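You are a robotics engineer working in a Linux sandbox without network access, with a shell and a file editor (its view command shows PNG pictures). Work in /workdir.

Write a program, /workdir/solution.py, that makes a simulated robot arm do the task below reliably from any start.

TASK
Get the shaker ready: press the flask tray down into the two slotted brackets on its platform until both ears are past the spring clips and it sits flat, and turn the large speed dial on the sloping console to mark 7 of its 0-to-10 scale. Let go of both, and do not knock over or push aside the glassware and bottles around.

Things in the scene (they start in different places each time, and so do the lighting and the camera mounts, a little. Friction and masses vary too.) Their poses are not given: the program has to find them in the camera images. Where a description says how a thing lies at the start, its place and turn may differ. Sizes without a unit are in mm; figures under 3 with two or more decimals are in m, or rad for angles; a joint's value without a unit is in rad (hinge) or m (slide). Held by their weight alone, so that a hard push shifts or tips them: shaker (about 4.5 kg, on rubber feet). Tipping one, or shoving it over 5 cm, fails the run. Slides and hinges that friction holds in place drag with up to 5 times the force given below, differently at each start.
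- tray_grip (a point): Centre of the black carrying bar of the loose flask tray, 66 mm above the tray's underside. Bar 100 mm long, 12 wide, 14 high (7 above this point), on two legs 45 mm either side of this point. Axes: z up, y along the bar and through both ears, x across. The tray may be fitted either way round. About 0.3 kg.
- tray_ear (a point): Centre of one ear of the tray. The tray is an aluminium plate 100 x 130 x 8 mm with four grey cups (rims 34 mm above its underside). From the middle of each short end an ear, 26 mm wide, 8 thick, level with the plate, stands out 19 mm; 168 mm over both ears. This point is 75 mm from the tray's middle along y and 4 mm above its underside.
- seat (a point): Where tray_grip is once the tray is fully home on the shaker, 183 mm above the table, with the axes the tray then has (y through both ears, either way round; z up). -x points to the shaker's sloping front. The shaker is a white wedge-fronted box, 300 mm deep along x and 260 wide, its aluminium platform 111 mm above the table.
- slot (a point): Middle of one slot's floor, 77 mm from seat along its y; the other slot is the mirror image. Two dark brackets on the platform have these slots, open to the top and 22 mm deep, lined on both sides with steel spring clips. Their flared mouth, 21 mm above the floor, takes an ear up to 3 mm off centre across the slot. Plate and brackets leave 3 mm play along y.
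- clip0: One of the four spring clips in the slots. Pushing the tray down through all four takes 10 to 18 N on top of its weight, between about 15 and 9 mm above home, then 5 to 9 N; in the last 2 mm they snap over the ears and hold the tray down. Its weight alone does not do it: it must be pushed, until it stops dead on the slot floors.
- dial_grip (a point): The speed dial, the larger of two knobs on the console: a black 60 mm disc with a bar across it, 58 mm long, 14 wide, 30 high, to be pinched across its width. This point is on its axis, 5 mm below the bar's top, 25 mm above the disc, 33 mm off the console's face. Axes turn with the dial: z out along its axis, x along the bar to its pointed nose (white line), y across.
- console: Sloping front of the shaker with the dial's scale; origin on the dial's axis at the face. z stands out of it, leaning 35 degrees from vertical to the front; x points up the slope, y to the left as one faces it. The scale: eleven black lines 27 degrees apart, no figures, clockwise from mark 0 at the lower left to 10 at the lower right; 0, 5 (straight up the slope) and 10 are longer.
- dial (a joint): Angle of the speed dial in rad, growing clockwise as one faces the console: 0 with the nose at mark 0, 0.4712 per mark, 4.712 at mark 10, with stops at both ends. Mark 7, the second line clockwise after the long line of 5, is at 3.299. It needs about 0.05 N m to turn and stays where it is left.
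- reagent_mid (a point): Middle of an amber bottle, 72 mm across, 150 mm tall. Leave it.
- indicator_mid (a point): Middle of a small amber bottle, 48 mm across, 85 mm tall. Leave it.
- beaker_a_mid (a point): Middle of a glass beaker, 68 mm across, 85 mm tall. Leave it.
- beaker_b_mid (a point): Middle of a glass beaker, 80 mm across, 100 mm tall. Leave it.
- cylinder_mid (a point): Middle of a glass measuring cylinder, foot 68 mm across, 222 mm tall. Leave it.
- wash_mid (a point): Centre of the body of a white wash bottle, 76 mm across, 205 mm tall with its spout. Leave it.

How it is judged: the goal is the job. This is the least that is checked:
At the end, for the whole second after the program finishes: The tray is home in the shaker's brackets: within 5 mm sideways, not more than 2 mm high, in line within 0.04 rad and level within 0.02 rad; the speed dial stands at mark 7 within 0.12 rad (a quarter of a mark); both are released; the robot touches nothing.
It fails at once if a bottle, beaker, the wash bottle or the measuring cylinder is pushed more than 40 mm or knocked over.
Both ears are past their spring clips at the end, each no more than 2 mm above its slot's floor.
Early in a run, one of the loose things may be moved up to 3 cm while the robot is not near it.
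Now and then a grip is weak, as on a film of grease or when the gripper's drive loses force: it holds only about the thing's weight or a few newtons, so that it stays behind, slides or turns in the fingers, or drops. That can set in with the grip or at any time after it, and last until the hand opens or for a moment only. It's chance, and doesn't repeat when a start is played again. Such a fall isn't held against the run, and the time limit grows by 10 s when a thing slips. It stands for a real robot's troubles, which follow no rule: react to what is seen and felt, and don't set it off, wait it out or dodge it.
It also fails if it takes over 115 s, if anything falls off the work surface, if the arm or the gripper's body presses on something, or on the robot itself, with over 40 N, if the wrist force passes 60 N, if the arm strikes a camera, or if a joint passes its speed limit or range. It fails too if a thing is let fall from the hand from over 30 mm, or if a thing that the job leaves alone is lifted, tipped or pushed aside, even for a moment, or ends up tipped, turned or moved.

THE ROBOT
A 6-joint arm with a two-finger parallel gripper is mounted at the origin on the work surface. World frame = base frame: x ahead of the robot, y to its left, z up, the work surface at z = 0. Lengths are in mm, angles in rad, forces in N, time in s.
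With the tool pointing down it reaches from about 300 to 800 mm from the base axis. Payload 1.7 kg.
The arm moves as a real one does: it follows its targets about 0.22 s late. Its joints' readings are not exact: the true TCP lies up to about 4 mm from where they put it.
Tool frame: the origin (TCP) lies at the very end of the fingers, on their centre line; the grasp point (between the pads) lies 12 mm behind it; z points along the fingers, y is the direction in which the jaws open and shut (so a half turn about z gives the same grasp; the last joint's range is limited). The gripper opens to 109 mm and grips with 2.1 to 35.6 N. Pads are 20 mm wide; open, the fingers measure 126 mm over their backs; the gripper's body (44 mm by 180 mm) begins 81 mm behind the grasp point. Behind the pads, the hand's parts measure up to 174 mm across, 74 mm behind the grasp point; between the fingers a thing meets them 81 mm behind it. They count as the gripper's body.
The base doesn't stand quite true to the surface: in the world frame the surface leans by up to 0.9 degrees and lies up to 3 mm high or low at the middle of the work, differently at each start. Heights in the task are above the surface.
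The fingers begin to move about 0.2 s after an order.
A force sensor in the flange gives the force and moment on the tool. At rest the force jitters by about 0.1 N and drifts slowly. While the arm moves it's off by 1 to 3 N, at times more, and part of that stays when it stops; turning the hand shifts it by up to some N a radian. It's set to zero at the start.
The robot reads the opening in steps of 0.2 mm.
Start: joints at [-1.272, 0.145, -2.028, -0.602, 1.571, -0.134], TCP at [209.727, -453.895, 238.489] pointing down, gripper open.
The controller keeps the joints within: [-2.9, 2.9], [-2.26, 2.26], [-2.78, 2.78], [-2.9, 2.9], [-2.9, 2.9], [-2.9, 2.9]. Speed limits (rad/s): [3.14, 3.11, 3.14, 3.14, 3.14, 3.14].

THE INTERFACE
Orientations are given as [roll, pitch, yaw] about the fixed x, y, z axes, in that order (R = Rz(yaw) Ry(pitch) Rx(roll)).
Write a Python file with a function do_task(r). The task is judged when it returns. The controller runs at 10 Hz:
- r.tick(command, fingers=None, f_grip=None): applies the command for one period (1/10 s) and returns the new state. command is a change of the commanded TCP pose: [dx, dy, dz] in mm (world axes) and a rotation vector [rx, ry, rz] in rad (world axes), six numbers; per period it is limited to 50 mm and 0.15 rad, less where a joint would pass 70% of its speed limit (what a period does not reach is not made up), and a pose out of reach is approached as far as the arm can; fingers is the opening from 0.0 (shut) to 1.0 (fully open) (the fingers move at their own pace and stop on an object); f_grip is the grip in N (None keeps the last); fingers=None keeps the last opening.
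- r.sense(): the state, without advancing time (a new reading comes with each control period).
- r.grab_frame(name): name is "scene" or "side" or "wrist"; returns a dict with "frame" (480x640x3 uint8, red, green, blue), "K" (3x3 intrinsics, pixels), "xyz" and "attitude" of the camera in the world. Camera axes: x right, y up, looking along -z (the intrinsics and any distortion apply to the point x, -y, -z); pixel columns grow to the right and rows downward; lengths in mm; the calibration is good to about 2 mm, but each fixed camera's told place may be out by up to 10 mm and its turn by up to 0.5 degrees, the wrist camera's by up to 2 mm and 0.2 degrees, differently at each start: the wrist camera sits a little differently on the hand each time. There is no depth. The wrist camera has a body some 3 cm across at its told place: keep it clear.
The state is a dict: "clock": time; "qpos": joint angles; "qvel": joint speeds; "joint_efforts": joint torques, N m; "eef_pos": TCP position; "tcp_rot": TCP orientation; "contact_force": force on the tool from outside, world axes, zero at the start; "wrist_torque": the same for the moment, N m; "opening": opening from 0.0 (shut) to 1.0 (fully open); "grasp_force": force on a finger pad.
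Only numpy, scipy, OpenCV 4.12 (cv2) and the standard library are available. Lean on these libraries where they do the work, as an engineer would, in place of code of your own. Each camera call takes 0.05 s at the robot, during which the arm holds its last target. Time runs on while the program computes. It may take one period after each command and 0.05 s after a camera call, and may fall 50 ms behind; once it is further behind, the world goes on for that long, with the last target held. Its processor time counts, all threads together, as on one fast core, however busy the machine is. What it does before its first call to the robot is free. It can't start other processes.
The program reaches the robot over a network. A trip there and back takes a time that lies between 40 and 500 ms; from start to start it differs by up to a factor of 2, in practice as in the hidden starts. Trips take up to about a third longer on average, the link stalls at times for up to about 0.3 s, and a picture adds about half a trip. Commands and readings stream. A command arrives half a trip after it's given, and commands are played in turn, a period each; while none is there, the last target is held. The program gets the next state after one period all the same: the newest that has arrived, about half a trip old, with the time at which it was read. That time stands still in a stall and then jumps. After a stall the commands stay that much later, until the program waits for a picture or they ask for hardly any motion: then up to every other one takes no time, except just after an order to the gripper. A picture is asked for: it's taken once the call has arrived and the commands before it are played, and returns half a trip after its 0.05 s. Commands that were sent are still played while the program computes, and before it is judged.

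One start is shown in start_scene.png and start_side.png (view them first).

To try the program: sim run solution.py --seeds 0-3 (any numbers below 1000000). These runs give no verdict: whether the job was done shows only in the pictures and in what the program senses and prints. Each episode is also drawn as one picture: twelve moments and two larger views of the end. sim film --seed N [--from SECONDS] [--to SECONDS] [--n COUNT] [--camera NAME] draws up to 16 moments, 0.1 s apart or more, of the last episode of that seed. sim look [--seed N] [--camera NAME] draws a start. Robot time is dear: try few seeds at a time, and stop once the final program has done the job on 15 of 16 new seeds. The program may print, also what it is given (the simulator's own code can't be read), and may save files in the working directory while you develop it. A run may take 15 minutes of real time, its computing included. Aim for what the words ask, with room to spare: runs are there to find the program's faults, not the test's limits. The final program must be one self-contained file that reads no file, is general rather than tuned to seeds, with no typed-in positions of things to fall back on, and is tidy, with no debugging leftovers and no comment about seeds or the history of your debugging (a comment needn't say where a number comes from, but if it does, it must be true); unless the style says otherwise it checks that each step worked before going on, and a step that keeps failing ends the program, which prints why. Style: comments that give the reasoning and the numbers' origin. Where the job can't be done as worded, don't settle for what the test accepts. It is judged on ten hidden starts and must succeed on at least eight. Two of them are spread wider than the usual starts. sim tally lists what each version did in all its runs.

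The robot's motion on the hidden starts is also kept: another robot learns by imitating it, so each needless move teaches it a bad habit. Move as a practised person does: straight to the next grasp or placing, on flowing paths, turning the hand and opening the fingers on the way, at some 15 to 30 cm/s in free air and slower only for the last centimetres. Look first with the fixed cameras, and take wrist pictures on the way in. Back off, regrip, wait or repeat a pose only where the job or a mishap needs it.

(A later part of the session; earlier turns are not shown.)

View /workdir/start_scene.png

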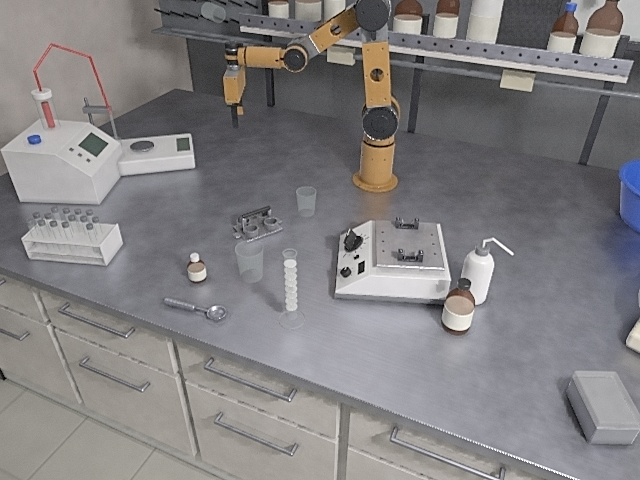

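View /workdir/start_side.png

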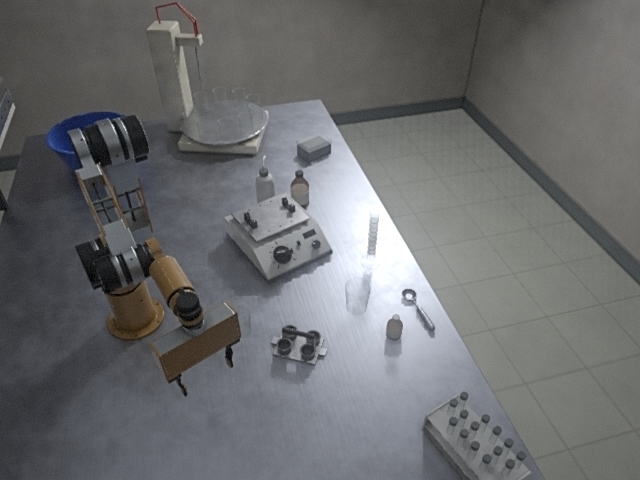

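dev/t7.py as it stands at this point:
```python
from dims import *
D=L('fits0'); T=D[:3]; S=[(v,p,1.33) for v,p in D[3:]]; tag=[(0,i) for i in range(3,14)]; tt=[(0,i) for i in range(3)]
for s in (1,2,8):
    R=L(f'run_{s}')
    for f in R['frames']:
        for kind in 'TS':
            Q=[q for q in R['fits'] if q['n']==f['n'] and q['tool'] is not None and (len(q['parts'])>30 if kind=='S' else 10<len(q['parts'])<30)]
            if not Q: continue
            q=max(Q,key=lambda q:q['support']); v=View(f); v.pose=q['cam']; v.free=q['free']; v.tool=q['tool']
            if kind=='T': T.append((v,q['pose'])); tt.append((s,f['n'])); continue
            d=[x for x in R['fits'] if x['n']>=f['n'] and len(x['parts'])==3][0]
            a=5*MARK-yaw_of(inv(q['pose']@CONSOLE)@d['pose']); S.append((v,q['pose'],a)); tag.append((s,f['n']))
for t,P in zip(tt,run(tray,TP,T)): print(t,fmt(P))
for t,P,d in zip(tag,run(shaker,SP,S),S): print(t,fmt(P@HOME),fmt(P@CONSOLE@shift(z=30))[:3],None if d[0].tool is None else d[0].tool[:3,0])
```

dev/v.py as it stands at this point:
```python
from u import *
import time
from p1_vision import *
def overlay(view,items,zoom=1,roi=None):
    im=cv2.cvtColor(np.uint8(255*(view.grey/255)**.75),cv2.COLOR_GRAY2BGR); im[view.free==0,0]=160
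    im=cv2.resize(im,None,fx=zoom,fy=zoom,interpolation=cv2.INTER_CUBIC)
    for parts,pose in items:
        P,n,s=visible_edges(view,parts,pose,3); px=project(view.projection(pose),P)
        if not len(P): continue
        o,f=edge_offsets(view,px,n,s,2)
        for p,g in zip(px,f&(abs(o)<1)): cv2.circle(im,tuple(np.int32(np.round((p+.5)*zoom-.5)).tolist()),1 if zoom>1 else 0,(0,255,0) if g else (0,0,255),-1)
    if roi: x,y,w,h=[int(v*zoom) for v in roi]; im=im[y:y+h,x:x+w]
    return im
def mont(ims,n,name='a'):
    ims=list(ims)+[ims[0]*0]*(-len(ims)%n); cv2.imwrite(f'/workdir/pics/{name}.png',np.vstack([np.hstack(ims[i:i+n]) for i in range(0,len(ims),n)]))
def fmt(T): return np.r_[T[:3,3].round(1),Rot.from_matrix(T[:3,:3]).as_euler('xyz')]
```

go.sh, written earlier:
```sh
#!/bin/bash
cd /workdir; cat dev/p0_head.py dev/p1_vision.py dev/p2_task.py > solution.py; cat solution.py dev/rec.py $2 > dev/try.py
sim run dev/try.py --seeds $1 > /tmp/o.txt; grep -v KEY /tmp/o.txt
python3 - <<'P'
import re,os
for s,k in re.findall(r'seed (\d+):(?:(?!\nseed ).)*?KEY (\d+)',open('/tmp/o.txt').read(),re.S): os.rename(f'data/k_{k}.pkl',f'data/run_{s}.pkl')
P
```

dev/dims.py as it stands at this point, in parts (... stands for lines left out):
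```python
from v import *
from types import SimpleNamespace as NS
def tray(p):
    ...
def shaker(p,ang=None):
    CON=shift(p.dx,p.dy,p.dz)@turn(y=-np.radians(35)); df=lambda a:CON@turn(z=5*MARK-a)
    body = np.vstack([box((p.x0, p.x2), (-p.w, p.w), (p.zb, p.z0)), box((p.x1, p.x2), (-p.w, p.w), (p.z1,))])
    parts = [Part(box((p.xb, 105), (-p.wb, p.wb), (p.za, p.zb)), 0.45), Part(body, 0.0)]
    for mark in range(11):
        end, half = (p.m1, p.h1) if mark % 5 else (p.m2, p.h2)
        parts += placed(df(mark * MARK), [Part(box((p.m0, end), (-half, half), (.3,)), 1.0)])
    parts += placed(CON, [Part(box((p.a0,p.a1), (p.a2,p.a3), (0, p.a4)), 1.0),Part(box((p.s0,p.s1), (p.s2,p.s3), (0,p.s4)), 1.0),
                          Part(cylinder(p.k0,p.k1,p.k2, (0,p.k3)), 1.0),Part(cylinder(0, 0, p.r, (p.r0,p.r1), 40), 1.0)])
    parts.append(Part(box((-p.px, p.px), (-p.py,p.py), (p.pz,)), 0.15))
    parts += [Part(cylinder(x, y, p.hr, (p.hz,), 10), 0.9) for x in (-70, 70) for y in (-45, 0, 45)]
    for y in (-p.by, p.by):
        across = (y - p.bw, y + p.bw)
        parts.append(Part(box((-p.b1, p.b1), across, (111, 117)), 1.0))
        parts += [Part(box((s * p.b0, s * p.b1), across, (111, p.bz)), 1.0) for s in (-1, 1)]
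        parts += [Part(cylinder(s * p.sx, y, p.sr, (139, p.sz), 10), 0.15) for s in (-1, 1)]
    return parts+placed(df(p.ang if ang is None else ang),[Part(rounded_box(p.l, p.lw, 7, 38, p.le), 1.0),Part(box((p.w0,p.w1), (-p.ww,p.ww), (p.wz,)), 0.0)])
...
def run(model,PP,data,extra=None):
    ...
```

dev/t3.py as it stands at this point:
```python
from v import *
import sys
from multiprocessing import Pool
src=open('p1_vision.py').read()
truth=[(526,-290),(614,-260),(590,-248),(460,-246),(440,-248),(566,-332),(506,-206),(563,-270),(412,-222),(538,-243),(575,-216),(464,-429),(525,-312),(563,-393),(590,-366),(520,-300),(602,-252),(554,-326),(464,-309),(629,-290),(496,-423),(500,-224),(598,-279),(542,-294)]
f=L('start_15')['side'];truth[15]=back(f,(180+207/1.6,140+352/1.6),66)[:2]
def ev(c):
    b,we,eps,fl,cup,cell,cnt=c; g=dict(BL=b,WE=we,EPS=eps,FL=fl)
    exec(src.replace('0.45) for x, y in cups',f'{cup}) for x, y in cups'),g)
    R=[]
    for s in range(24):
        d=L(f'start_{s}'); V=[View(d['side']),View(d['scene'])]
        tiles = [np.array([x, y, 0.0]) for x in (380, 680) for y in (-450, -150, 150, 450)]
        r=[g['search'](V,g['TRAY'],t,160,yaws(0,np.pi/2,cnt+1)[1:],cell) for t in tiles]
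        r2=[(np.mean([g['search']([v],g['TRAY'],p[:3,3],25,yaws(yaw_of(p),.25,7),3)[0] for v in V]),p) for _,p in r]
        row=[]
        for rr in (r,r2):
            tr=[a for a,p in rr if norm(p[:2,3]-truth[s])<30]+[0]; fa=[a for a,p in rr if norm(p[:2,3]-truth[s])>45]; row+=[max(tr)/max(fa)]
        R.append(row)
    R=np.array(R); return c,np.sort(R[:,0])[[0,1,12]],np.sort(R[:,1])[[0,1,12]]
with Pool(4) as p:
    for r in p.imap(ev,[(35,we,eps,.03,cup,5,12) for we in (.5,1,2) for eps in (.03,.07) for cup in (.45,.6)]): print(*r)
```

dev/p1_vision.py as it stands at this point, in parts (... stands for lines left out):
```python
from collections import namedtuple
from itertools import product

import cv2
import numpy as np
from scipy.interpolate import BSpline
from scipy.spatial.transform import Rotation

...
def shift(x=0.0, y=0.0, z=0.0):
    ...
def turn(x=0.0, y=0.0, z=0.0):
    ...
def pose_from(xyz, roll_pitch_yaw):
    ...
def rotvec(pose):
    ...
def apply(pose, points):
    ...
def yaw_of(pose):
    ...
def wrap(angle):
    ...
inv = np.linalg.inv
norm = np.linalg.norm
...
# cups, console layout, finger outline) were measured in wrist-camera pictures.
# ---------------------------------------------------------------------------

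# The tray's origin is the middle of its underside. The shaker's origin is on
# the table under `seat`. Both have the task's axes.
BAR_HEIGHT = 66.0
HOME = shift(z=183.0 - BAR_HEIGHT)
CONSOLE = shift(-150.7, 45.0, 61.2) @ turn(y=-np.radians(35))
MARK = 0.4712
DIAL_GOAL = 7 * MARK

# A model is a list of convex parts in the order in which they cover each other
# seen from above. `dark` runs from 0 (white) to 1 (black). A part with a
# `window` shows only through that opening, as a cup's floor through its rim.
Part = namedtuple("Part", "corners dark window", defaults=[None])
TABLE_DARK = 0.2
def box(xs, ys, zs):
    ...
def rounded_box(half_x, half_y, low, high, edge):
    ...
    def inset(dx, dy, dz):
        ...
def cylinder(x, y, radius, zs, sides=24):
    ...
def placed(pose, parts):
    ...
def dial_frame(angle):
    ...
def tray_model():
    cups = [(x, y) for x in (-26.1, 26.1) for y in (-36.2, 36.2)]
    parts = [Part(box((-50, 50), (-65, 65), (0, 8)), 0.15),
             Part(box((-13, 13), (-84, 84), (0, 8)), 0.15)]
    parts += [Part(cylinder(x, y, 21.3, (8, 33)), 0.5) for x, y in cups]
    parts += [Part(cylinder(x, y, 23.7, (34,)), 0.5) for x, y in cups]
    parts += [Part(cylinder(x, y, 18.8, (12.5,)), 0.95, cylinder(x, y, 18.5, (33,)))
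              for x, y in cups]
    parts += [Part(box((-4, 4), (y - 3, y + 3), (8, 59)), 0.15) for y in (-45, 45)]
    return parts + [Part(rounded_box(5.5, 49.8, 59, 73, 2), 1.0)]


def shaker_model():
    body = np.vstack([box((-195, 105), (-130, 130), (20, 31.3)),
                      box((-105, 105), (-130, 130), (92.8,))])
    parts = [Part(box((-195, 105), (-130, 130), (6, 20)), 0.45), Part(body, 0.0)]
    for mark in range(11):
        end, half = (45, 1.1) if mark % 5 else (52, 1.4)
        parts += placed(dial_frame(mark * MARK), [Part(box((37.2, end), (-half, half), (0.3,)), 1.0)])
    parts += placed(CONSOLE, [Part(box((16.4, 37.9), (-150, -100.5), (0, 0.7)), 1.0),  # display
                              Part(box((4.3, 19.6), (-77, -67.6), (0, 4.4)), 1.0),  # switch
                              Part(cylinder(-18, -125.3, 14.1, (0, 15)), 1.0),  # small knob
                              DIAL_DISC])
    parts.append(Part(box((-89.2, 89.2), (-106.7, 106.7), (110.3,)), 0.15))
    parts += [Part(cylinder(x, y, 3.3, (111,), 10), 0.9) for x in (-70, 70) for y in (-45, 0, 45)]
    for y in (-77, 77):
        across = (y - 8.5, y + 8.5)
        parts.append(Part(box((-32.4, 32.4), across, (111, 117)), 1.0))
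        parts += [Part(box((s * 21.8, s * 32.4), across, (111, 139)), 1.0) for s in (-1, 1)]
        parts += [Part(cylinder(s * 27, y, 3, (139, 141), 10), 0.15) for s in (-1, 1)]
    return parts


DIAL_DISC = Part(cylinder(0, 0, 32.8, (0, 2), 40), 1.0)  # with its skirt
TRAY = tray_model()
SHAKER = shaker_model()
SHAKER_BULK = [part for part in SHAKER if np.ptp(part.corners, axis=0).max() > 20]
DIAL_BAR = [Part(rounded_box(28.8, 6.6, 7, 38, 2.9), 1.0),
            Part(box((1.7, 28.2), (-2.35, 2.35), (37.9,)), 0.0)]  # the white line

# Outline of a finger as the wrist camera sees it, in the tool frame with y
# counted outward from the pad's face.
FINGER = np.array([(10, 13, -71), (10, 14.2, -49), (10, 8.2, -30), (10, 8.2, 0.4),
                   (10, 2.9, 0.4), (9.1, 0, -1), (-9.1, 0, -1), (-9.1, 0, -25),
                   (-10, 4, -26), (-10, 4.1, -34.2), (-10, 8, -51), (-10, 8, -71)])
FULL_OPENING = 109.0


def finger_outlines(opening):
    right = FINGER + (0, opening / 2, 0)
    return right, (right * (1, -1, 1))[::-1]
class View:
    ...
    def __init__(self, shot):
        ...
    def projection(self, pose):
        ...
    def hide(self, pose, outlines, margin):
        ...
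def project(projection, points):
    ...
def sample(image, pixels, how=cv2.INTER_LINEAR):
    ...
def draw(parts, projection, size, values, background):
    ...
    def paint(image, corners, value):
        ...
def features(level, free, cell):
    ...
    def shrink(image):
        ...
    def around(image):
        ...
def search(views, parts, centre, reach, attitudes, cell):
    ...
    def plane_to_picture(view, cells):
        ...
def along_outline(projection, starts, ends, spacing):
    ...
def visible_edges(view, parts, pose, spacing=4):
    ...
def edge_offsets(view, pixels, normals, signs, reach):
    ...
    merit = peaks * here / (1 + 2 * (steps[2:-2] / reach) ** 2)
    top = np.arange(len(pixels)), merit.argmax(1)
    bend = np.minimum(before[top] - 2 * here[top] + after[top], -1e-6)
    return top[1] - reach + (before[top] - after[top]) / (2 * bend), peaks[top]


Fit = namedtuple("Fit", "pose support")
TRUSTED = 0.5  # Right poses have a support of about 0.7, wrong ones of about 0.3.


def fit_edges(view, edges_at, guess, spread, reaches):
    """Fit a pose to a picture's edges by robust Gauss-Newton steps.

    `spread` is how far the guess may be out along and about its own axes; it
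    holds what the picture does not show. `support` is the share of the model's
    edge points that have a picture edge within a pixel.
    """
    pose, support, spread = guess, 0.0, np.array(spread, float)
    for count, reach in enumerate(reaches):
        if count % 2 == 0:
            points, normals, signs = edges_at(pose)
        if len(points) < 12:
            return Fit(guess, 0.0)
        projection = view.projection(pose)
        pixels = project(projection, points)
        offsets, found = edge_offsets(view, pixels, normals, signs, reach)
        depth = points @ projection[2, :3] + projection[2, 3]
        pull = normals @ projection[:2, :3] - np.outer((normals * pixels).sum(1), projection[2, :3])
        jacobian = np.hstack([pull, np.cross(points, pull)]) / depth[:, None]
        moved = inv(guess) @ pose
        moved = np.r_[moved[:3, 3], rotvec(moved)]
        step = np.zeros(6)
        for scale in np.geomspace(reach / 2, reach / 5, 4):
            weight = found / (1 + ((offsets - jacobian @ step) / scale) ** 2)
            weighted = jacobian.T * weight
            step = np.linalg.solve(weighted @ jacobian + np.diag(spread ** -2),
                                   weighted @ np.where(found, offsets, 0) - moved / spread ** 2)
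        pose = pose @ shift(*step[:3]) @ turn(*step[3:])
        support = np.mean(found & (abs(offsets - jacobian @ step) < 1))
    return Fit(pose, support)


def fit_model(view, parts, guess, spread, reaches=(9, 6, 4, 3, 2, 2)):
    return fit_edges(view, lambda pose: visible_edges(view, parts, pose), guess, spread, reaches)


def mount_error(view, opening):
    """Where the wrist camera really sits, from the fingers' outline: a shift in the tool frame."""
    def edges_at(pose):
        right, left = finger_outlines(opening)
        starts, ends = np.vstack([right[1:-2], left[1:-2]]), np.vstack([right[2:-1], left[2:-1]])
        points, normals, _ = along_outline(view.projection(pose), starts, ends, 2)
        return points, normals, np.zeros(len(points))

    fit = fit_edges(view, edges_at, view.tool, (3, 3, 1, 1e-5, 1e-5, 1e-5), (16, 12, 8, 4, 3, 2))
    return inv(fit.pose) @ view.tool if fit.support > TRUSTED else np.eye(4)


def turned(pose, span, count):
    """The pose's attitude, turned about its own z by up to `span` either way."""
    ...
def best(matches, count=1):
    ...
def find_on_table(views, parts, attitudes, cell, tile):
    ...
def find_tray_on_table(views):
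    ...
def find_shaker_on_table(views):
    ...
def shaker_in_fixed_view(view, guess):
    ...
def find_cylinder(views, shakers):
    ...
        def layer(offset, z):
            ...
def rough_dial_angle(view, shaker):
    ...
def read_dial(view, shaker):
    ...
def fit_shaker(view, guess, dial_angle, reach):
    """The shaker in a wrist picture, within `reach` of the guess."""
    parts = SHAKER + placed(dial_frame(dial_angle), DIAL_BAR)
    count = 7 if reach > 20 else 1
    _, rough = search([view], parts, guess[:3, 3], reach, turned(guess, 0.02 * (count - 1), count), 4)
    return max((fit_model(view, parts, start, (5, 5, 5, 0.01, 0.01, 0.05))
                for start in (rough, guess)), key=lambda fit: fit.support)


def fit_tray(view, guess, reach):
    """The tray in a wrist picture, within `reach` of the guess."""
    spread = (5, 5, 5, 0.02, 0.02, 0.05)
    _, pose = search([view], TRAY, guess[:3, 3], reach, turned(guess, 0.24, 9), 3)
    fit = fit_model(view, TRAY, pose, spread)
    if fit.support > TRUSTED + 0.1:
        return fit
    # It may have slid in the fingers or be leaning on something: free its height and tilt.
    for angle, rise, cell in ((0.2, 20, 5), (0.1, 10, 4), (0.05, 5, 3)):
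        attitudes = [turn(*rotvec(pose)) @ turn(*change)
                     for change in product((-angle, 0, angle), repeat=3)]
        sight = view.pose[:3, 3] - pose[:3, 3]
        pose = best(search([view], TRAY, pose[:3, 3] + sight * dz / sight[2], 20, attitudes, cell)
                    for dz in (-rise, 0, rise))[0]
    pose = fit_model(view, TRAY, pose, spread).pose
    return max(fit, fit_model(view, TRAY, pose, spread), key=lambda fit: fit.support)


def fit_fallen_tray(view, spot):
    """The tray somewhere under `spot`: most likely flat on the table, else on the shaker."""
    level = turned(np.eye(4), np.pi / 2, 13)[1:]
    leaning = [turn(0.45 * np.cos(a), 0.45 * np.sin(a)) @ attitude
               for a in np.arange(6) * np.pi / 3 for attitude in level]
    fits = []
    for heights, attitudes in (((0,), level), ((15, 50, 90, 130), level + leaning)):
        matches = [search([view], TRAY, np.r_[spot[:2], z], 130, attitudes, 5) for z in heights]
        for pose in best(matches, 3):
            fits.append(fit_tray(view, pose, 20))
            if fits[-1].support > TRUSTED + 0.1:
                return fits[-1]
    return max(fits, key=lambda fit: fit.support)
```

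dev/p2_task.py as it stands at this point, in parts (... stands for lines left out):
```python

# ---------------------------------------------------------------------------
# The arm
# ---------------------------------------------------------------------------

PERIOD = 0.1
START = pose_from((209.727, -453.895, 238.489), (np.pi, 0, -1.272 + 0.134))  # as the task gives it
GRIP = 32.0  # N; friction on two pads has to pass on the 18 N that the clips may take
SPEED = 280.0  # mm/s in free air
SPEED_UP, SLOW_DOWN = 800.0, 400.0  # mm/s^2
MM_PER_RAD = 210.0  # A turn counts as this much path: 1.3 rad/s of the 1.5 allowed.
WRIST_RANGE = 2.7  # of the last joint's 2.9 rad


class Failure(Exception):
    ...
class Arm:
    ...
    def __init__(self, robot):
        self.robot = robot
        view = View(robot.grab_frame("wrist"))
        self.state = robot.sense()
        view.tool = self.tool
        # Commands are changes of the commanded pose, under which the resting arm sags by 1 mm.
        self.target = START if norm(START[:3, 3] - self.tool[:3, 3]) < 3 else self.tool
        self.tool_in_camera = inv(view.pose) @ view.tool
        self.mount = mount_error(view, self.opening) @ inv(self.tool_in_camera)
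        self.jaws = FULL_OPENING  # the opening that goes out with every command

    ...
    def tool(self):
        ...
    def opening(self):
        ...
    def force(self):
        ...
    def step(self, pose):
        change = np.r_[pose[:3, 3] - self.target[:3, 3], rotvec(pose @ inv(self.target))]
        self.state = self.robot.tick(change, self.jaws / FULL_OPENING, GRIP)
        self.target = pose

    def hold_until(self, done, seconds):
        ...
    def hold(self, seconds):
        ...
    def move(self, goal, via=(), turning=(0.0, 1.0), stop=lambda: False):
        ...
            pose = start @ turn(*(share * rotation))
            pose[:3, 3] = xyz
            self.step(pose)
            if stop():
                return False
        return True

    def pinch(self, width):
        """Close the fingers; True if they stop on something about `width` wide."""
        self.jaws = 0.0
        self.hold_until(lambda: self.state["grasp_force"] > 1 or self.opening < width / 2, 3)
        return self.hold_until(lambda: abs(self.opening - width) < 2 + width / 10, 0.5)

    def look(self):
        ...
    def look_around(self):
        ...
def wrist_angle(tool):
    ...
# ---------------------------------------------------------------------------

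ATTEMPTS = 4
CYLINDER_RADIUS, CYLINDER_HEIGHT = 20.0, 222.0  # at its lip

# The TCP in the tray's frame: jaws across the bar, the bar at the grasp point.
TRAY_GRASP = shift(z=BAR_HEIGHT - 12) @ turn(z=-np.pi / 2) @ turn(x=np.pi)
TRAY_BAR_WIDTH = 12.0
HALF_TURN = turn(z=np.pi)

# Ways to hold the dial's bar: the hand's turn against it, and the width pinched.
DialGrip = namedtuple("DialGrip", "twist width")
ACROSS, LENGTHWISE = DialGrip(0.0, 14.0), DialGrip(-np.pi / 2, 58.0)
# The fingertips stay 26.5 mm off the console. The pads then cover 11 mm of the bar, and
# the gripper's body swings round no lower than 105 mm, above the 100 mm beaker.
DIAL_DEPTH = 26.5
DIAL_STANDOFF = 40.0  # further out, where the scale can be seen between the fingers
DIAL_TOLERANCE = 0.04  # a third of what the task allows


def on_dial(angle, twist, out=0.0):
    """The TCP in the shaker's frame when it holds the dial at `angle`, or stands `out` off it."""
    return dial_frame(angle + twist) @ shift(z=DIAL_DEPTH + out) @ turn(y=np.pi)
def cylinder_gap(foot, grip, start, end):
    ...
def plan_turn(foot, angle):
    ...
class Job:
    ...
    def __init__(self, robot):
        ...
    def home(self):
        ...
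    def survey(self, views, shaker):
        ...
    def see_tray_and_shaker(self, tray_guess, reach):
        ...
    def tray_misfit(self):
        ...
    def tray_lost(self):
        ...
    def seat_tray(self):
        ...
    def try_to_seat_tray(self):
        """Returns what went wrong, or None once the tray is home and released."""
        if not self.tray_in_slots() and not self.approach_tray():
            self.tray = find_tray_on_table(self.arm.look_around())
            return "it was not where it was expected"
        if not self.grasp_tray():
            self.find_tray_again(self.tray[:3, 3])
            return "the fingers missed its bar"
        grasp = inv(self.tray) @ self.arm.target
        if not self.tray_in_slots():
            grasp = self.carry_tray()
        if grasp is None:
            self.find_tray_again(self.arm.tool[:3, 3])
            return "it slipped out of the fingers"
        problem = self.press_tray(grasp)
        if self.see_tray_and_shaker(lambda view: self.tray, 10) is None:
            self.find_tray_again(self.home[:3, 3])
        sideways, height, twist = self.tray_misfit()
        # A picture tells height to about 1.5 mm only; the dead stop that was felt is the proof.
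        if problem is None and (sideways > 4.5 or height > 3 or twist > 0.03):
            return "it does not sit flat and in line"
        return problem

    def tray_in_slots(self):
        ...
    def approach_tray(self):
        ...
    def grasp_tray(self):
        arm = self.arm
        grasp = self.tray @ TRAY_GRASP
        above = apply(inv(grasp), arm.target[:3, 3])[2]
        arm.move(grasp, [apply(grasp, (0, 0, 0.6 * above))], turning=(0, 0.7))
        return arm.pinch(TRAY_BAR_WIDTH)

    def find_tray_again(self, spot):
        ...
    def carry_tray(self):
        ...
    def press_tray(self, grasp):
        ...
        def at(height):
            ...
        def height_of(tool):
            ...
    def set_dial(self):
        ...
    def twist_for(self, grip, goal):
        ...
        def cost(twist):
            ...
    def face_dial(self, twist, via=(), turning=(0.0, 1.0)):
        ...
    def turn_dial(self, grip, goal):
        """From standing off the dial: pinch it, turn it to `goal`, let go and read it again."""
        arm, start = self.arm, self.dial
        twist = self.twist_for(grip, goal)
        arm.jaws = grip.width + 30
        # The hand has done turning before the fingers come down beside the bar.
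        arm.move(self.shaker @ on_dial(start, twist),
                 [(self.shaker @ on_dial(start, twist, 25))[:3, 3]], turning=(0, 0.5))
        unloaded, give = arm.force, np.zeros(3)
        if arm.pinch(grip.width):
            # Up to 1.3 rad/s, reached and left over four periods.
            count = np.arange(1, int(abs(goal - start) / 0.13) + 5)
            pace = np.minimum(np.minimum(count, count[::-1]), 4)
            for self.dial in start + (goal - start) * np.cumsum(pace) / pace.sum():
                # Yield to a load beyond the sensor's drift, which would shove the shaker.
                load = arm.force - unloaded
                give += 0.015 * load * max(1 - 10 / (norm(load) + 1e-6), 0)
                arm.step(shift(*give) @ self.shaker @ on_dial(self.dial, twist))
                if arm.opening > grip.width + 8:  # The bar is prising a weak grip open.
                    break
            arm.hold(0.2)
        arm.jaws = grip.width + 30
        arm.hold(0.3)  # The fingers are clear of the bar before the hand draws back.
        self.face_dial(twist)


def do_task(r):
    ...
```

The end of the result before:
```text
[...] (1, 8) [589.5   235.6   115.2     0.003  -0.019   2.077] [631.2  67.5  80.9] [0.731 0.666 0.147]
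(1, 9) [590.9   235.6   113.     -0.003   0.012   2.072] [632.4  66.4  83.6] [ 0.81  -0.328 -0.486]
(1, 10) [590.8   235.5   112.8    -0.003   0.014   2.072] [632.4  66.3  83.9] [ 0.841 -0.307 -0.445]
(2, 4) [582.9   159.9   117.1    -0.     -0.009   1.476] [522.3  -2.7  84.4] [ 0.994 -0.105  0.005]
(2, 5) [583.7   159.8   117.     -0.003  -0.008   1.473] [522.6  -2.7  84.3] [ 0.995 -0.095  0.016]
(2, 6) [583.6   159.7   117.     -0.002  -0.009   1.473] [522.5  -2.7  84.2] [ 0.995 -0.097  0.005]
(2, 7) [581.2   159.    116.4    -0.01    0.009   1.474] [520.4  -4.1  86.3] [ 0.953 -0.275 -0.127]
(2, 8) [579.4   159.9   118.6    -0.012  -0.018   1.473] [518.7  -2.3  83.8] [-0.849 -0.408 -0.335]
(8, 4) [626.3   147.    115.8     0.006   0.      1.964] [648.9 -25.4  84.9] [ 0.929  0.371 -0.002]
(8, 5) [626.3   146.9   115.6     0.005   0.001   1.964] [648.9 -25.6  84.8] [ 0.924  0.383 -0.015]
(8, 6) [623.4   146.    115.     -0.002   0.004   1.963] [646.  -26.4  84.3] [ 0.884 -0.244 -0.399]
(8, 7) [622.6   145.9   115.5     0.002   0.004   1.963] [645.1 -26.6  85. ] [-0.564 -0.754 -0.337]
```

```bash
cd /workdir/dev; sed -i 's/(-p.py,p.py), (p.pz,))/(-p.py,p.py), (p.pz0,p.pz))/; s/SP=dict(/SP=dict(pz0=(105,2),/; s#w=f/(1+#w=np.where(s==0,.3,1)*f/(1+#' dims.py; python3 t7.py | grep -v '^(0' | tail -17; python3 - <<'E'
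from v import *
R=L('run_2');R8=L('run_8')
z=lambda f,x,y:(255*(cv2.resize(f['frame'][y:y+150,x:x+200,::-1],None,fx=4,fy=4,interpolation=cv2.INTER_CUBIC)/255.)**.7).astype(np.uint8)
mont([z(R['frames'][7],340,100),z(R['frames'][7],20,130),z(R8['frames'][6],370,190),z(R8['frames'][7],440,220)],2)
E
```

View /workdir/pics/a.png

```text
(8, 5) [626.8   147.1   114.3    -0.001  -0.002   1.964]
{'pz0': 102.92, 'zb': 28.13, 'za': -2.05, 'xb': -191.53, 'wb': 131.75, 'dx': -150.31, 'dy': 45.04, 'dz': 61.18, 'x0': -196.44, 'x1': -105.19, 'x2': 105.0, 'w': 130.04, 'z0': 29.41, 'z1': 92.33, 'm0': 37.15, 'm1': 44.93, 'm2': 51.96, 'h1': 1.11, 'h2': 1.44, 'a0': 16.08, 'a1': 37.79, 'a2': -149.94, 'a3': -100.24, 'a4': 0.51, 's0': 4.28, 's1': 19.57, 's2': -76.67, 's3': -67.34, 's4': 4.45, 'k0': -18.33, 'k1': -125.19, 'k2': 14.28, 'k3': 14.79, 'r': 32.81, 'r0': -0.03, 'r1': 1.81, 'px': 89.11, 'py': 106.67, 'pz': 110.0, 'hr': 3.38, 'hz': 110.97, 'by': 76.98, 'bw': 8.51, 'b0': 21.88, 'b1': 32.42, 'bz': 138.85, 'sx': 27.01, 'sr': 2.98, 'sz': 140.97, 'ang': 1.33, 'l': 28.56, 'lw': 6.4, 'le': 2.53, 'w0': 1.97, 'w1': 28.32, 'ww': 2.26, 'wz': 37.9}
[0.92 0.9  0.75 0.93 0.93 0.96 0.89 0.88 0.79 0.91 0.92 0.75 0.83 0.69 0.88 0.89 0.87 0.79 0.82 0.83 0.77 0.83 0.9  0.86 0.81]
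(1, 4) [594.7   235.    115.6     0.014  -0.008   2.078] [636.3  66.4  83.7] [0.886 0.464 0.001]
(1, 5) [594.8   235.3   116.1     0.014  -0.009   2.078] [636.5  66.7  84.1] [ 0.875  0.484 -0.022]
(1, 8) [590.4   235.    116.1     0.002  -0.013   2.077] [632.2  66.6  82.8] [0.731 0.666 0.147]
(1, 9) [591.3   234.4   115.6     0.     -0.002   2.075] [632.9  65.7  84. ] [ 0.81  -0.328 -0.486]
(1, 10) [591.2   234.7   114.9    -0.002   0.003   2.073] [632.7  65.8  84.1] [ 0.841 -0.307 -0.445]
(2, 4) [582.9   159.8   117.3    -0.001  -0.009   1.476] [522.2  -2.8  84.5] [ 0.994 -0.105  0.005]
(2, 5) [583.4   159.6   117.2    -0.002  -0.008   1.474] [522.6  -2.9  84.5] [ 0.995 -0.095  0.016]
(2, 6) [583.3   159.6   117.2    -0.003  -0.009   1.475] [522.5  -3.   84.4] [ 0.995 -0.097  0.005]
(2, 7) [581.    159.2   115.7    -0.01    0.014   1.475] [520.4  -4.   86.4] [ 0.953 -0.275 -0.127]
(2, 8) [579.4   159.7   118.7    -0.012  -0.016   1.473] [518.6  -2.5  84.2] [-0.849 -0.408 -0.335]
(8, 4) [626.6   146.9   116.      0.006   0.      1.963] [649.  -25.5  85.1] [ 0.929  0.371 -0.002]
(8, 5) [626.5   146.8   115.8     0.006   0.001   1.963] [649.  -25.7  85. ] [ 0.924  0.383 -0.015]
(8, 6) [623.4   145.9   115.3    -0.002   0.002   1.963] [646.1 -26.5  84.4] [ 0.884 -0.244 -0.399]
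(8, 7) [622.8   145.7   116.5    -0.001  -0.001   1.961] [645.1 -26.7  85. ] [-0.564 -0.754 -0.337]
```

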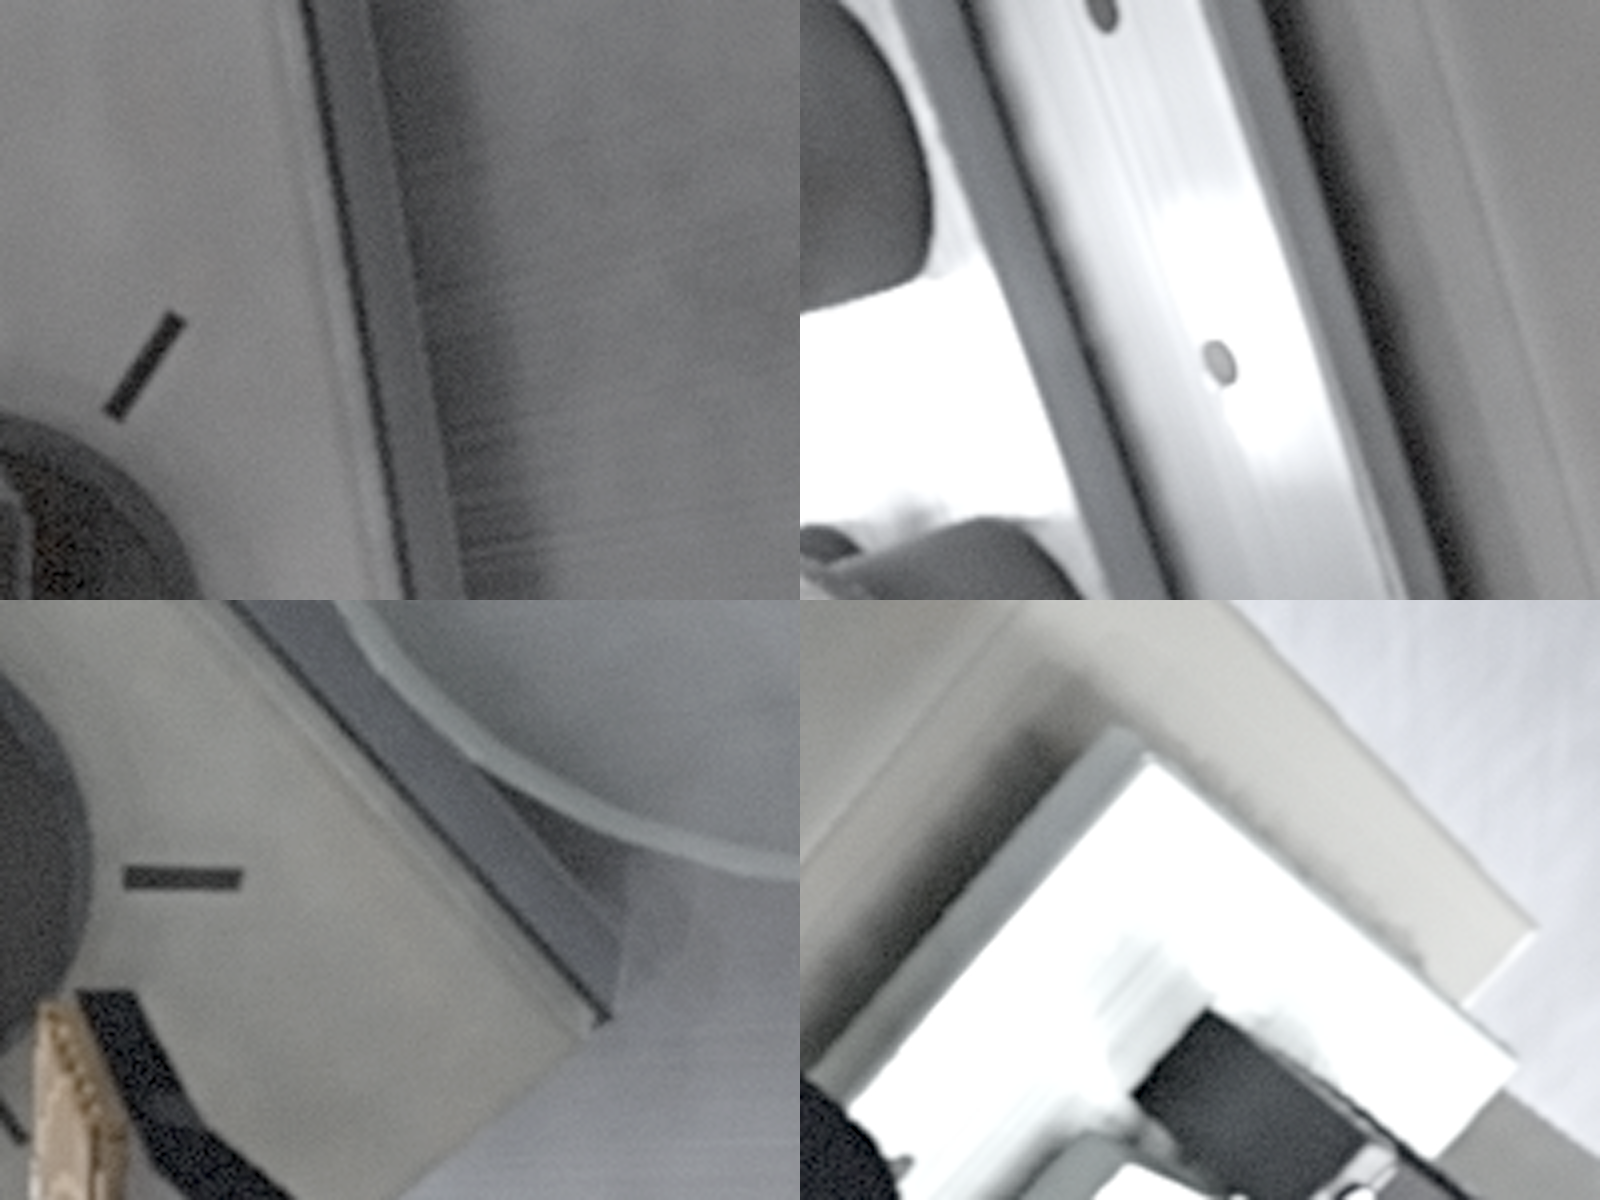

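```bash
cd /workdir/dev; cat > ed.py <<'E'
def ed(fn,*pairs):
    s=open(fn).read()
    for a,b in pairs:
        assert a in s,a; s=s.replace(a,b)
    open(fn,'w').write(s)
E
python3 - <<'E'
from ed import ed
ed('p1_vision.py',("-150.7, 45.0, 61.2","-150.3, 45.0, 61.2"),("box((-195, 105), (-130, 130), (20, 31.3))","box((-196, 105), (-130, 130), (28, 29.7))"),("(92.8,)","(92.4,)"),("(6, 20)), 0.45)","(6, 28)), 0.38)"),
("(16.4, 37.9), (-150, -100.5), (0, 0.7)","(16.1, 37.8), (-150, -100.2), (0, 0.5)"),("(-77, -67.6)","(-76.7, -67.3)"),("-18, -125.3, 14.1, (0, 15)","-18.3, -125.2, 14.3, (0, 14.8)"),("(110.3,)","(103, 110)"),
("21.3, (8, 33)","21, (8, 33)"),("23.7, (34,)","23.9, (33.7,)"),("18.8, (12.5,)","18.7, (12,)"),("36.2","36.3"),("(28.8, 6.6, 7, 38, 2.9)","(28.6, 6.5, 7, 38, 2.5)"),("(1.7, 28.2), (-2.35, 2.35)","(1.9, 28.3), (-2.3, 2.3)"),
("""FINGER = np.array([(10, 13, -71), (10, 14.2, -49), (10, 8.2, -30), (10, 8.2, 0.4),
                   (10, 2.9, 0.4), (9.1, 0, -1), (-9.1, 0, -1), (-9.1, 0, -25),
                   (-10, 4, -26), (-10, 4.1, -34.2), (-10, 8, -51), (-10, 8, -71)])""","""FINGER = np.array([(9.2, 13, -71), (9.2, 14.2, -49), (9.2, 8.2, -30), (9.2, 8.2, 0.4),
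                   (9.2, 2.9, 0.4), (8.3, 0, -1), (-9.9, 0, -1), (-9.9, 0, -25),
                   (-10.8, 4, -26), (-10.8, 4.1, -34.2), (-10.8, 8, -51), (-10.8, 8, -71)])"""),
("# counted outward from the pad's face.","# counted outward from the pad's face. Its x is set so that pictures of the dial\n# before and after a turn agree on the dial's axis."),
("            weight = found / (1 + ((offsets - jacobian @ step) / scale) ** 2)","            weight = trust * found / (1 + ((offsets - jacobian @ step) / scale) ** 2)"),
("        step = np.zeros(6)\n","        # Edges of no set contrast are easily mistaken for bevels, shadows or brush marks.\n        step, trust = np.zeros(6), np.where(signs == 0, FAINT, 1)\n"),
("np.mean(found & (abs(offsets - jacobian @ step) < 1))","np.average(found & (abs(offsets - jacobian @ step) < 1), weights=trust)"))
E
cat > t8.py <<'E'
from v import *
import p1_vision as pv
for F in (.3,.1,.02):
  pv.FAINT=F; print(F)
  for s in (1,2,8):
    R=L(f'run_{s}')
    for f in R['frames']:
      out=[]
      for kind in 'ST':
        Q=[q for q in R['fits'] if q['n']==f['n'] and q['tool'] is not None and (len(q['parts'])>30 if kind=='S' else 10<len(q['parts'])<30)]
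        if not Q: continue
        q=max(Q,key=lambda q:q['support']); v=View(f); v.pose=q['tool']@shift(-.8)@inv(q['tool'])@q['cam']; v.free=q['free']
        if kind=='T': r=fit_tray(v,q['guess'],15); out+=['T',fmt(r.pose),round(r.support,2),round(fit_model(v,TRAY,r.pose@shift(0,12),(5,5,5,.02,.02,.05)).support,2)]; continue
        d=[x for x in R['fits'] if x['n']>=f['n'] and len(x['parts'])==3][0]
        a=5*MARK-yaw_of(inv(q['pose']@CONSOLE)@d['pose']); r=fit_shaker(v,Q[-1]['guess'],a,30)
        out+=[fmt(r.pose@CONSOLE@shift(z=30))[:3],fmt(r.pose)[3:],round(r.support,2),round(fit_model(v,SHAKER,r.pose@shift(12),(5,5,5,.01,.01,.05)).support,2),np.round((read_dial(v,r.pose) or 0)/MARK,2)]
      if out: print(s,f['n'],*out)
E
python3 t8.py
```

```text
0.3
1 3 T [ 607.3   -265.3     -3.1      0.003    0.01     0.213] 0.77 0.4
1 4 [635.3  66.3  83.4] [ 0.012 -0.008  2.077] 0.83 0.22 1.21 T [596.4   223.3   165.     -0.014   0.001   2.056] 0.83 0.34
1 5 [635.5  66.6  84. ] [ 0.014 -0.009  2.077] 0.85 0.23 1.26 T [595.1   235.    114.      0.     -0.004   2.078] 0.79 0.4
1 8 [632.1  65.8  84.1] [ 0.002 -0.003  2.077] 0.85 0.2 1.28
1 9 [632.   66.5  84.3] [-0.    -0.001  2.075] 0.82 0.2 3.74
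1 10 [631.8  66.4  84.4] [-0.002  0.005  2.073] 0.77 0.17 7.02
2 3 T [ 580.3   -266.5     -6.1     -0.003   -0.013    1.387] 0.77 0.41
2 4 [521.4  -2.3  84.4] [-0.001 -0.009  1.476] 0.9 0.32 2.1 T [577.    137.    166.6    -0.007  -0.005   1.466] 0.73 0.36
2 5 [521.8  -2.4  84.4] [-0.002 -0.008  1.475] 0.83 0.22 2.23 T [581.6   160.    115.7    -0.007  -0.01    1.475] 0.8 0.39
2 6 [521.7  -2.5  84.3] [-0.002 -0.009  1.475] 0.85 0.26 2.18 T [583.7   159.7   115.7    -0.006  -0.01    1.475] 0.81 0.4
2 7 [519.6  -2.9  85.8] [-0.009  0.01   1.475] 0.81 0.2 2.12
2 8 [519.4  -2.   85.1] [-0.005 -0.006  1.474] 0.81 0.32 6.93
8 3 T [ 428.    -208.9     -1.8      0.002   -0.004    2.514] 0.78 0.42
8 4 [648.  -25.5  84.8] [ 0.005 -0.001  1.963] 0.88 0.3 2.91 T [622.2   131.5   164.5    -0.01   -0.001   1.949] 0.82 0.33
8 5 [648.1 -25.6  85. ] [0.006 0.001 1.963] 0.87 0.26 2.95 T [626.2   146.9   114.1    -0.002  -0.001   1.963] 0.76 0.43
8 6 [645.2 -25.9  84.6] [-0.002  0.001  1.963] 0.86 0.25 3.01
8 7 [645.4 -26.2  85.7] [0.002 0.004 1.96 ] 0.8 0.31 6.96
0.1
1 3 T [ 607.3   -265.3     -3.2      0.004    0.01     0.213] 0.76 0.43
1 4 [635.3  66.4  83.8] [ 0.012 -0.007  2.077] 0.9 0.25 1.22 T [596.4   223.3   165.     -0.014   0.001   2.056] 0.85 0.33
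1 5 [635.5  66.7  84.1] [ 0.014 -0.008  2.077] 0.9 0.23 1.26 T [595.1   235.1   114.     -0.     -0.004   2.078] 0.8 0.39
1 8 [632.1  65.8  84.1] [ 0.003 -0.004  2.078] 0.88 0.16 1.28
1 9 [632.1  66.3  84.5] [0.001 0.001 2.077] 0.85 0.25 3.73
1 10 [631.9  66.3  84.5] [-0.002  0.006  2.074] 0.85 0.23 7.03
2 3 T [ 580.2   -266.4     -6.1      0.      -0.013    1.387] 0.75 0.44
2 4 [521.4  -2.3  84.4] [-0.001 -0.009  1.475] 0.92 0.35 2.11 T [577.2   137.    166.8    -0.013  -0.005   1.466] 0.75 0.35
2 5 [521.8  -2.5  84.5] [-0.002 -0.008  1.475] 0.87 0.28 2.25 T [581.7   160.    115.7    -0.009  -0.011   1.475] 0.82 0.43
2 6 [521.7  -2.5  84.3] [-0.002 -0.009  1.475] 0.88 0.27 2.18 T [583.8   159.7   115.8    -0.01   -0.01    1.475] 0.79 0.47
2 7 [519.4  -2.   84.4] [-0.01  -0.002  1.474] 0.86 0.19 2.16
2 8 [519.3  -1.9  84.8] [-0.008 -0.01   1.473] 0.91 0.29 6.93
8 3 T [ 427.9   -208.7     -1.9      0.001   -0.007    2.514] 0.79 0.42
8 4 [648.1 -25.5  84.8] [ 0.005 -0.001  1.963] 0.87 0.27 2.91 T [622.1   131.5   164.5    -0.008  -0.001   1.95 ] 0.84 0.31
8 5 [648.1 -25.6  84.9] [0.006 0.    1.963] 0.88 0.25 2.95 T [626.3   147.    114.4    -0.006  -0.002   1.964] 0.78 0.45
8 6 [645.1 -25.9  84.6] [-0.002  0.002  1.962] 0.89 0.24 3.01
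8 7 [645.3 -25.7  85.1] [-0.003 -0.004  1.96 ] 0.91 0.24 6.95
0.02
1 3 T [ 607.4   -265.2     -2.9      0.007    0.009    0.213] 0.75 0.35
1 4 [635.2  66.5  84. ] [ 0.012 -0.008  2.077] 0.93 0.25 1.22 T [596.5   223.3   165.1    -0.015   0.001   2.056] 0.87 0.34
1 5 [635.5  66.7  84.1] [ 0.014 -0.008  2.077] 0.93 0.22 1.26 T [595.2   235.1   114.3    -0.002  -0.003   2.078] 0.82 0.39
1 8 [632.2  65.9  84.1] [ 0.004 -0.004  2.078] 0.88 0.19 1.28
1 9 [632.2  66.3  84.6] [0.001 0.001 2.077] 0.88 0.24 3.73
1 10 [631.9  66.3  84.5] [-0.002  0.007  2.074] 0.89 0.21 7.03
2 3 T [ 580.2   -266.4     -6.1      0.001   -0.013    1.387] 0.75 0.43
2 4 [521.4  -2.4  84.3] [-0.002 -0.009  1.475] 0.94 0.35 2.1 T [577.3   137.    166.7    -0.015  -0.005   1.465] 0.77 0.37
2 5 [521.8  -2.5  84.4] [-0.002 -0.008  1.475] 0.89 0.25 2.22 T [581.7   160.1   115.7    -0.011  -0.011   1.474] 0.8 0.47
2 6 [521.7  -2.5  84.3] [-0.002 -0.009  1.475] 0.92 0.28 2.19 T [584.    159.8   115.8    -0.013  -0.011   1.476] 0.81 0.48
2 7 [519.4  -2.   84.3] [-0.01  -0.003  1.474] 0.87 0.17 2.16
2 8 [519.3  -1.9  84.7] [-0.009 -0.011  1.473] 0.95 0.28 6.93
8 3 T [ 428.    -208.6     -1.7     -0.001   -0.007    2.514] 0.8 0.43
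8 4 [648.1 -25.5  84.8] [ 0.005 -0.001  1.962] 0.88 0.27 2.91 T [622.1   131.6   164.8    -0.008  -0.002   1.949] 0.82 0.35
8 5 [648.1 -25.6  84.9] [0.006 0.    1.963] 0.88 0.26 2.95 T [626.3   147.    114.6    -0.007  -0.003   1.964] 0.81 0.46
8 6 [645.2 -25.9  84.6] [-0.002  0.002  1.963] 0.91 0.25 3.01
8 7 [645.3 -25.7  85. ] [-0.003 -0.004  1.959] 0.96 0.23 6.95
```

```bash
cd /workdir/dev; python3 - <<'E'
from ed import ed
ed('p1_vision.py',("FAINT","faint"),("def fit_edges(view, edges_at, guess, spread, reaches):","def fit_edges(view, edges_at, guess, spread, reaches, faint):"),
("""reaches=(9, 6, 4, 3, 2, 2)):
    return fit_edges(view, lambda pose: visible_edges(view, parts, pose), guess, spread, reaches)""","""reaches=(9, 6, 4, 3, 2, 2), faint=0.1):
    return fit_edges(view, partial(visible_edges, view, parts), guess, spread, reaches, faint)"""),
("from itertools","from functools import partial\nfrom itertools"),
("    fit = fit_edges(view, edges_at, view.tool, (3, 3, 1, 1e-5, 1e-5, 1e-5), (16, 12, 8, 4, 3, 2))","    fit = fit_edges(view, edges_at, view.tool, spread=(3, 3, 1, 1e-5, 1e-5, 1e-5),\n                    reaches=(16, 12, 8, 4, 3, 2), faint=1)"),
("        # Edges of no set contrast are easily mistaken for bevels, shadows or brush marks.\n",""),
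("""    holds what the picture does not show. `support` is the share of the model's
    edge points that have a picture edge within a pixel.""","""    holds what the picture does not show. `reaches` is how many pixels each step
    searches. Edges of no set contrast, easily mistaken for bevels, shadows or
    brush marks, get the weight `faint`. The fit's `support` is the weighted share
    of the model's edge points that have a picture edge within a pixel."""),
("TRUSTED = 0.5  # Right poses have a support of about 0.7, wrong ones of about 0.3.","# Right poses have a support of 0.7 to 0.9 in wrist pictures, wrong ones of 0.2 to 0.45.\nTRUSTED, CERTAIN = 0.53, 0.65"),("TRUSTED + 0.1","CERTAIN"),
("""    spread = (5, 5, 5, 0.02, 0.02, 0.05)
""","""    refine = partial(fit_model, view, TRAY, spread=(5, 5, 5, 0.02, 0.02, 0.05), faint=0.4)
"""),("fit_model(view, TRAY, pose, spread)","refine(pose)"),
("""    count = 7 if reach > 20 else 1
    _, rough = search([view], parts, guess[:3, 3], reach, turned(guess, 0.02 * (count - 1), count), 4)""","""    attitudes = turned(guess, 0.12, 7) if reach > 20 else turned(guess, 0, 1)
    _, rough = search([view], parts, guess[:3, 3], reach, attitudes, 4)"""))
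ed('p2_task.py',("GRIP = 32.0  # N; friction on two pads has to pass on the 18 N that the clips may take\n",""),
("self.jaws = FULL_OPENING  # the opening that goes out with every command","self.jaws, self.grip = FULL_OPENING, None  # mm and N; they go out with every command"),
("FULL_OPENING, GRIP)","FULL_OPENING, self.grip)"),("def pinch(self, width):","def pinch(self, width, force):"),("        self.jaws = 0.0\n","        self.jaws, self.grip = 0.0, force\n"),
("TRAY_BAR_WIDTH = 12.0\n","TRAY_BAR_WIDTH = 12.0\nTRAY_FORCE = 32.0  # Friction on two pads has to pass on the 18 N that the clips may take.\n"),
("pinch(TRAY_BAR_WIDTH)","pinch(TRAY_BAR_WIDTH, TRAY_FORCE)"),("pinch(grip.width)","pinch(grip.width, DIAL_FORCE)"),
("DIAL_STANDOFF =","# The dial's 0.25 N m at worst takes 12.5 N at the edges of the 20 mm pads. With little more\n# than that, the bar slides into line if the hand's axis is off, and does not shove the shaker.\nDIAL_FORCE = 16.0\nDIAL_STANDOFF ="),
("max(1 - 10 /","max(1 - 7 /"),("height > 3 or twist","height > 2 or twist"))
E
cat > st.py <<'E'
from v import *
import sys
for s in sys.argv[1:]:
    D=L('run_'+s); segs=[];cur=None
    for c,f,st in D['log']:
        if f==0:
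            if cur is None: cur=[];segs.append(cur)
            cur.append(st)
        else: cur=None
    sup={}
    for q in D['fits']:
        k=(q['n'],'S' if len(q['parts'])>30 else 'T' if len(q['parts'])>5 else 'D'); sup[k]=max(sup.get(k,0),q['support'])
    print(s,'grip F',[round(max(norm(x['contact_force']-g[0]['contact_force']) for x in g)) for g in segs],'qmax',np.abs([x['qpos'] for _,_,x in D['log']]).max(0).round(1),' '.join('%s%d'%(k[1],100*v) for k,v in sup.items()))
E
./go.sh 0,3,4,6,9,10 | grep -v drawn; python3 st.py 0 3 4 6 9 10
```

```text
seed 0: ran (21.07 s, 1.09 s of it while the program computed)
  peaks (forces smoothed over 0.04 s; joint_speed as a share of its limit): {'wrist_N': 22.74, 'joint_speed': 0.38}
  printed:
    Tray home: 0.1 mm sideways, -1.8 mm high, turned 0.001 rad.
    Dial at mark 6.98.
seed 3: ran (29.57 s, 1.13 s of it while the program computed)
  peaks (forces smoothed over 0.04 s; joint_speed as a share of its limit): {'wrist_N': 21.76, 'joint_speed': 0.39}
  printed:
    Tray: it slipped out of the fingers
    Tray home: 0.4 mm sideways, -1.6 mm high, turned 0.000 rad.
    Dial at mark 6.98.
seed 4: ran (22.34 s, 1.47 s of it while the program computed)
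  peaks (forces smoothed over 0.04 s; joint_speed as a share of its limit): {'wrist_N': 22.76, 'joint_speed': 0.39}
  printed:
    Tray home: 0.8 mm sideways, -1.6 mm high, turned 0.001 rad.
    Dial at mark 6.97.
seed 6: ran (22.36 s, 1.06 s of it while the program computed)
  peaks (forces smoothed over 0.04 s; joint_speed as a share of its limit): {'wrist_N': 26.55, 'joint_speed': 0.38}
  printed:
    Tray home: 0.2 mm sideways, -1.7 mm high, turned 0.000 rad.
    Dial at mark 6.96.
seed 9: ran (21.69 s, 1.43 s of it while the program computed)
  peaks (forces smoothed over 0.04 s; joint_speed as a share of its limit): {'wrist_N': 21.34, 'joint_speed': 0.38}
  printed:
    Tray home: 0.8 mm sideways, -1.1 mm high, turned 0.000 rad.
    Dial at mark 6.98.
seed 10: ran (22.32 s, 1.12 s of it while the program computed)
  peaks (forces smoothed over 0.04 s; joint_speed as a share of its limit): {'wrist_N': 25.19, 'joint_speed': 0.39}
  printed:
    Tray home: 0.4 mm sideways, -1.3 mm high, turned 0.000 rad.
    Dial at mark 6.97.
6 run
0 grip F [19, 11] qmax [1.3 0.8 2.2 1.  2.2 2.1] S93 S79 T70 T78 S87 T79 S89 S83 D96 S88 D91
3 grip F [5, 16, 8] qmax [1.3 0.7 2.3 1.4 2.1 2. ] S78 S88 T75 T71 T72 T75 S91 T75 S91 S88 D97 S88 D99
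4 grip F [16, 11] qmax [1.3 0.7 2.3 1.3 2.2 2.2] S84 S74 T65 T74 S86 T78 S87 S79 D93 S87 D93
6 grip F [16, 10] qmax [1.3 0.7 2.4 1.2 2.1 2.1] S89 S87 T81 T71 S89 T69 S86 S89 D98 S84 D96
9 grip F [14, 16] qmax [1.3 0.7 2.2 1.1 2.1 1.9] S82 S89 T76 T73 S85 T61 S87 S79 D93 S84 D90
10 grip F [16, 10] qmax [1.3 0.8 2.1 1.  2.1 2.1] S80 S85 T77 T77 S91 T78 S87 S83 D95 S85 D92
```

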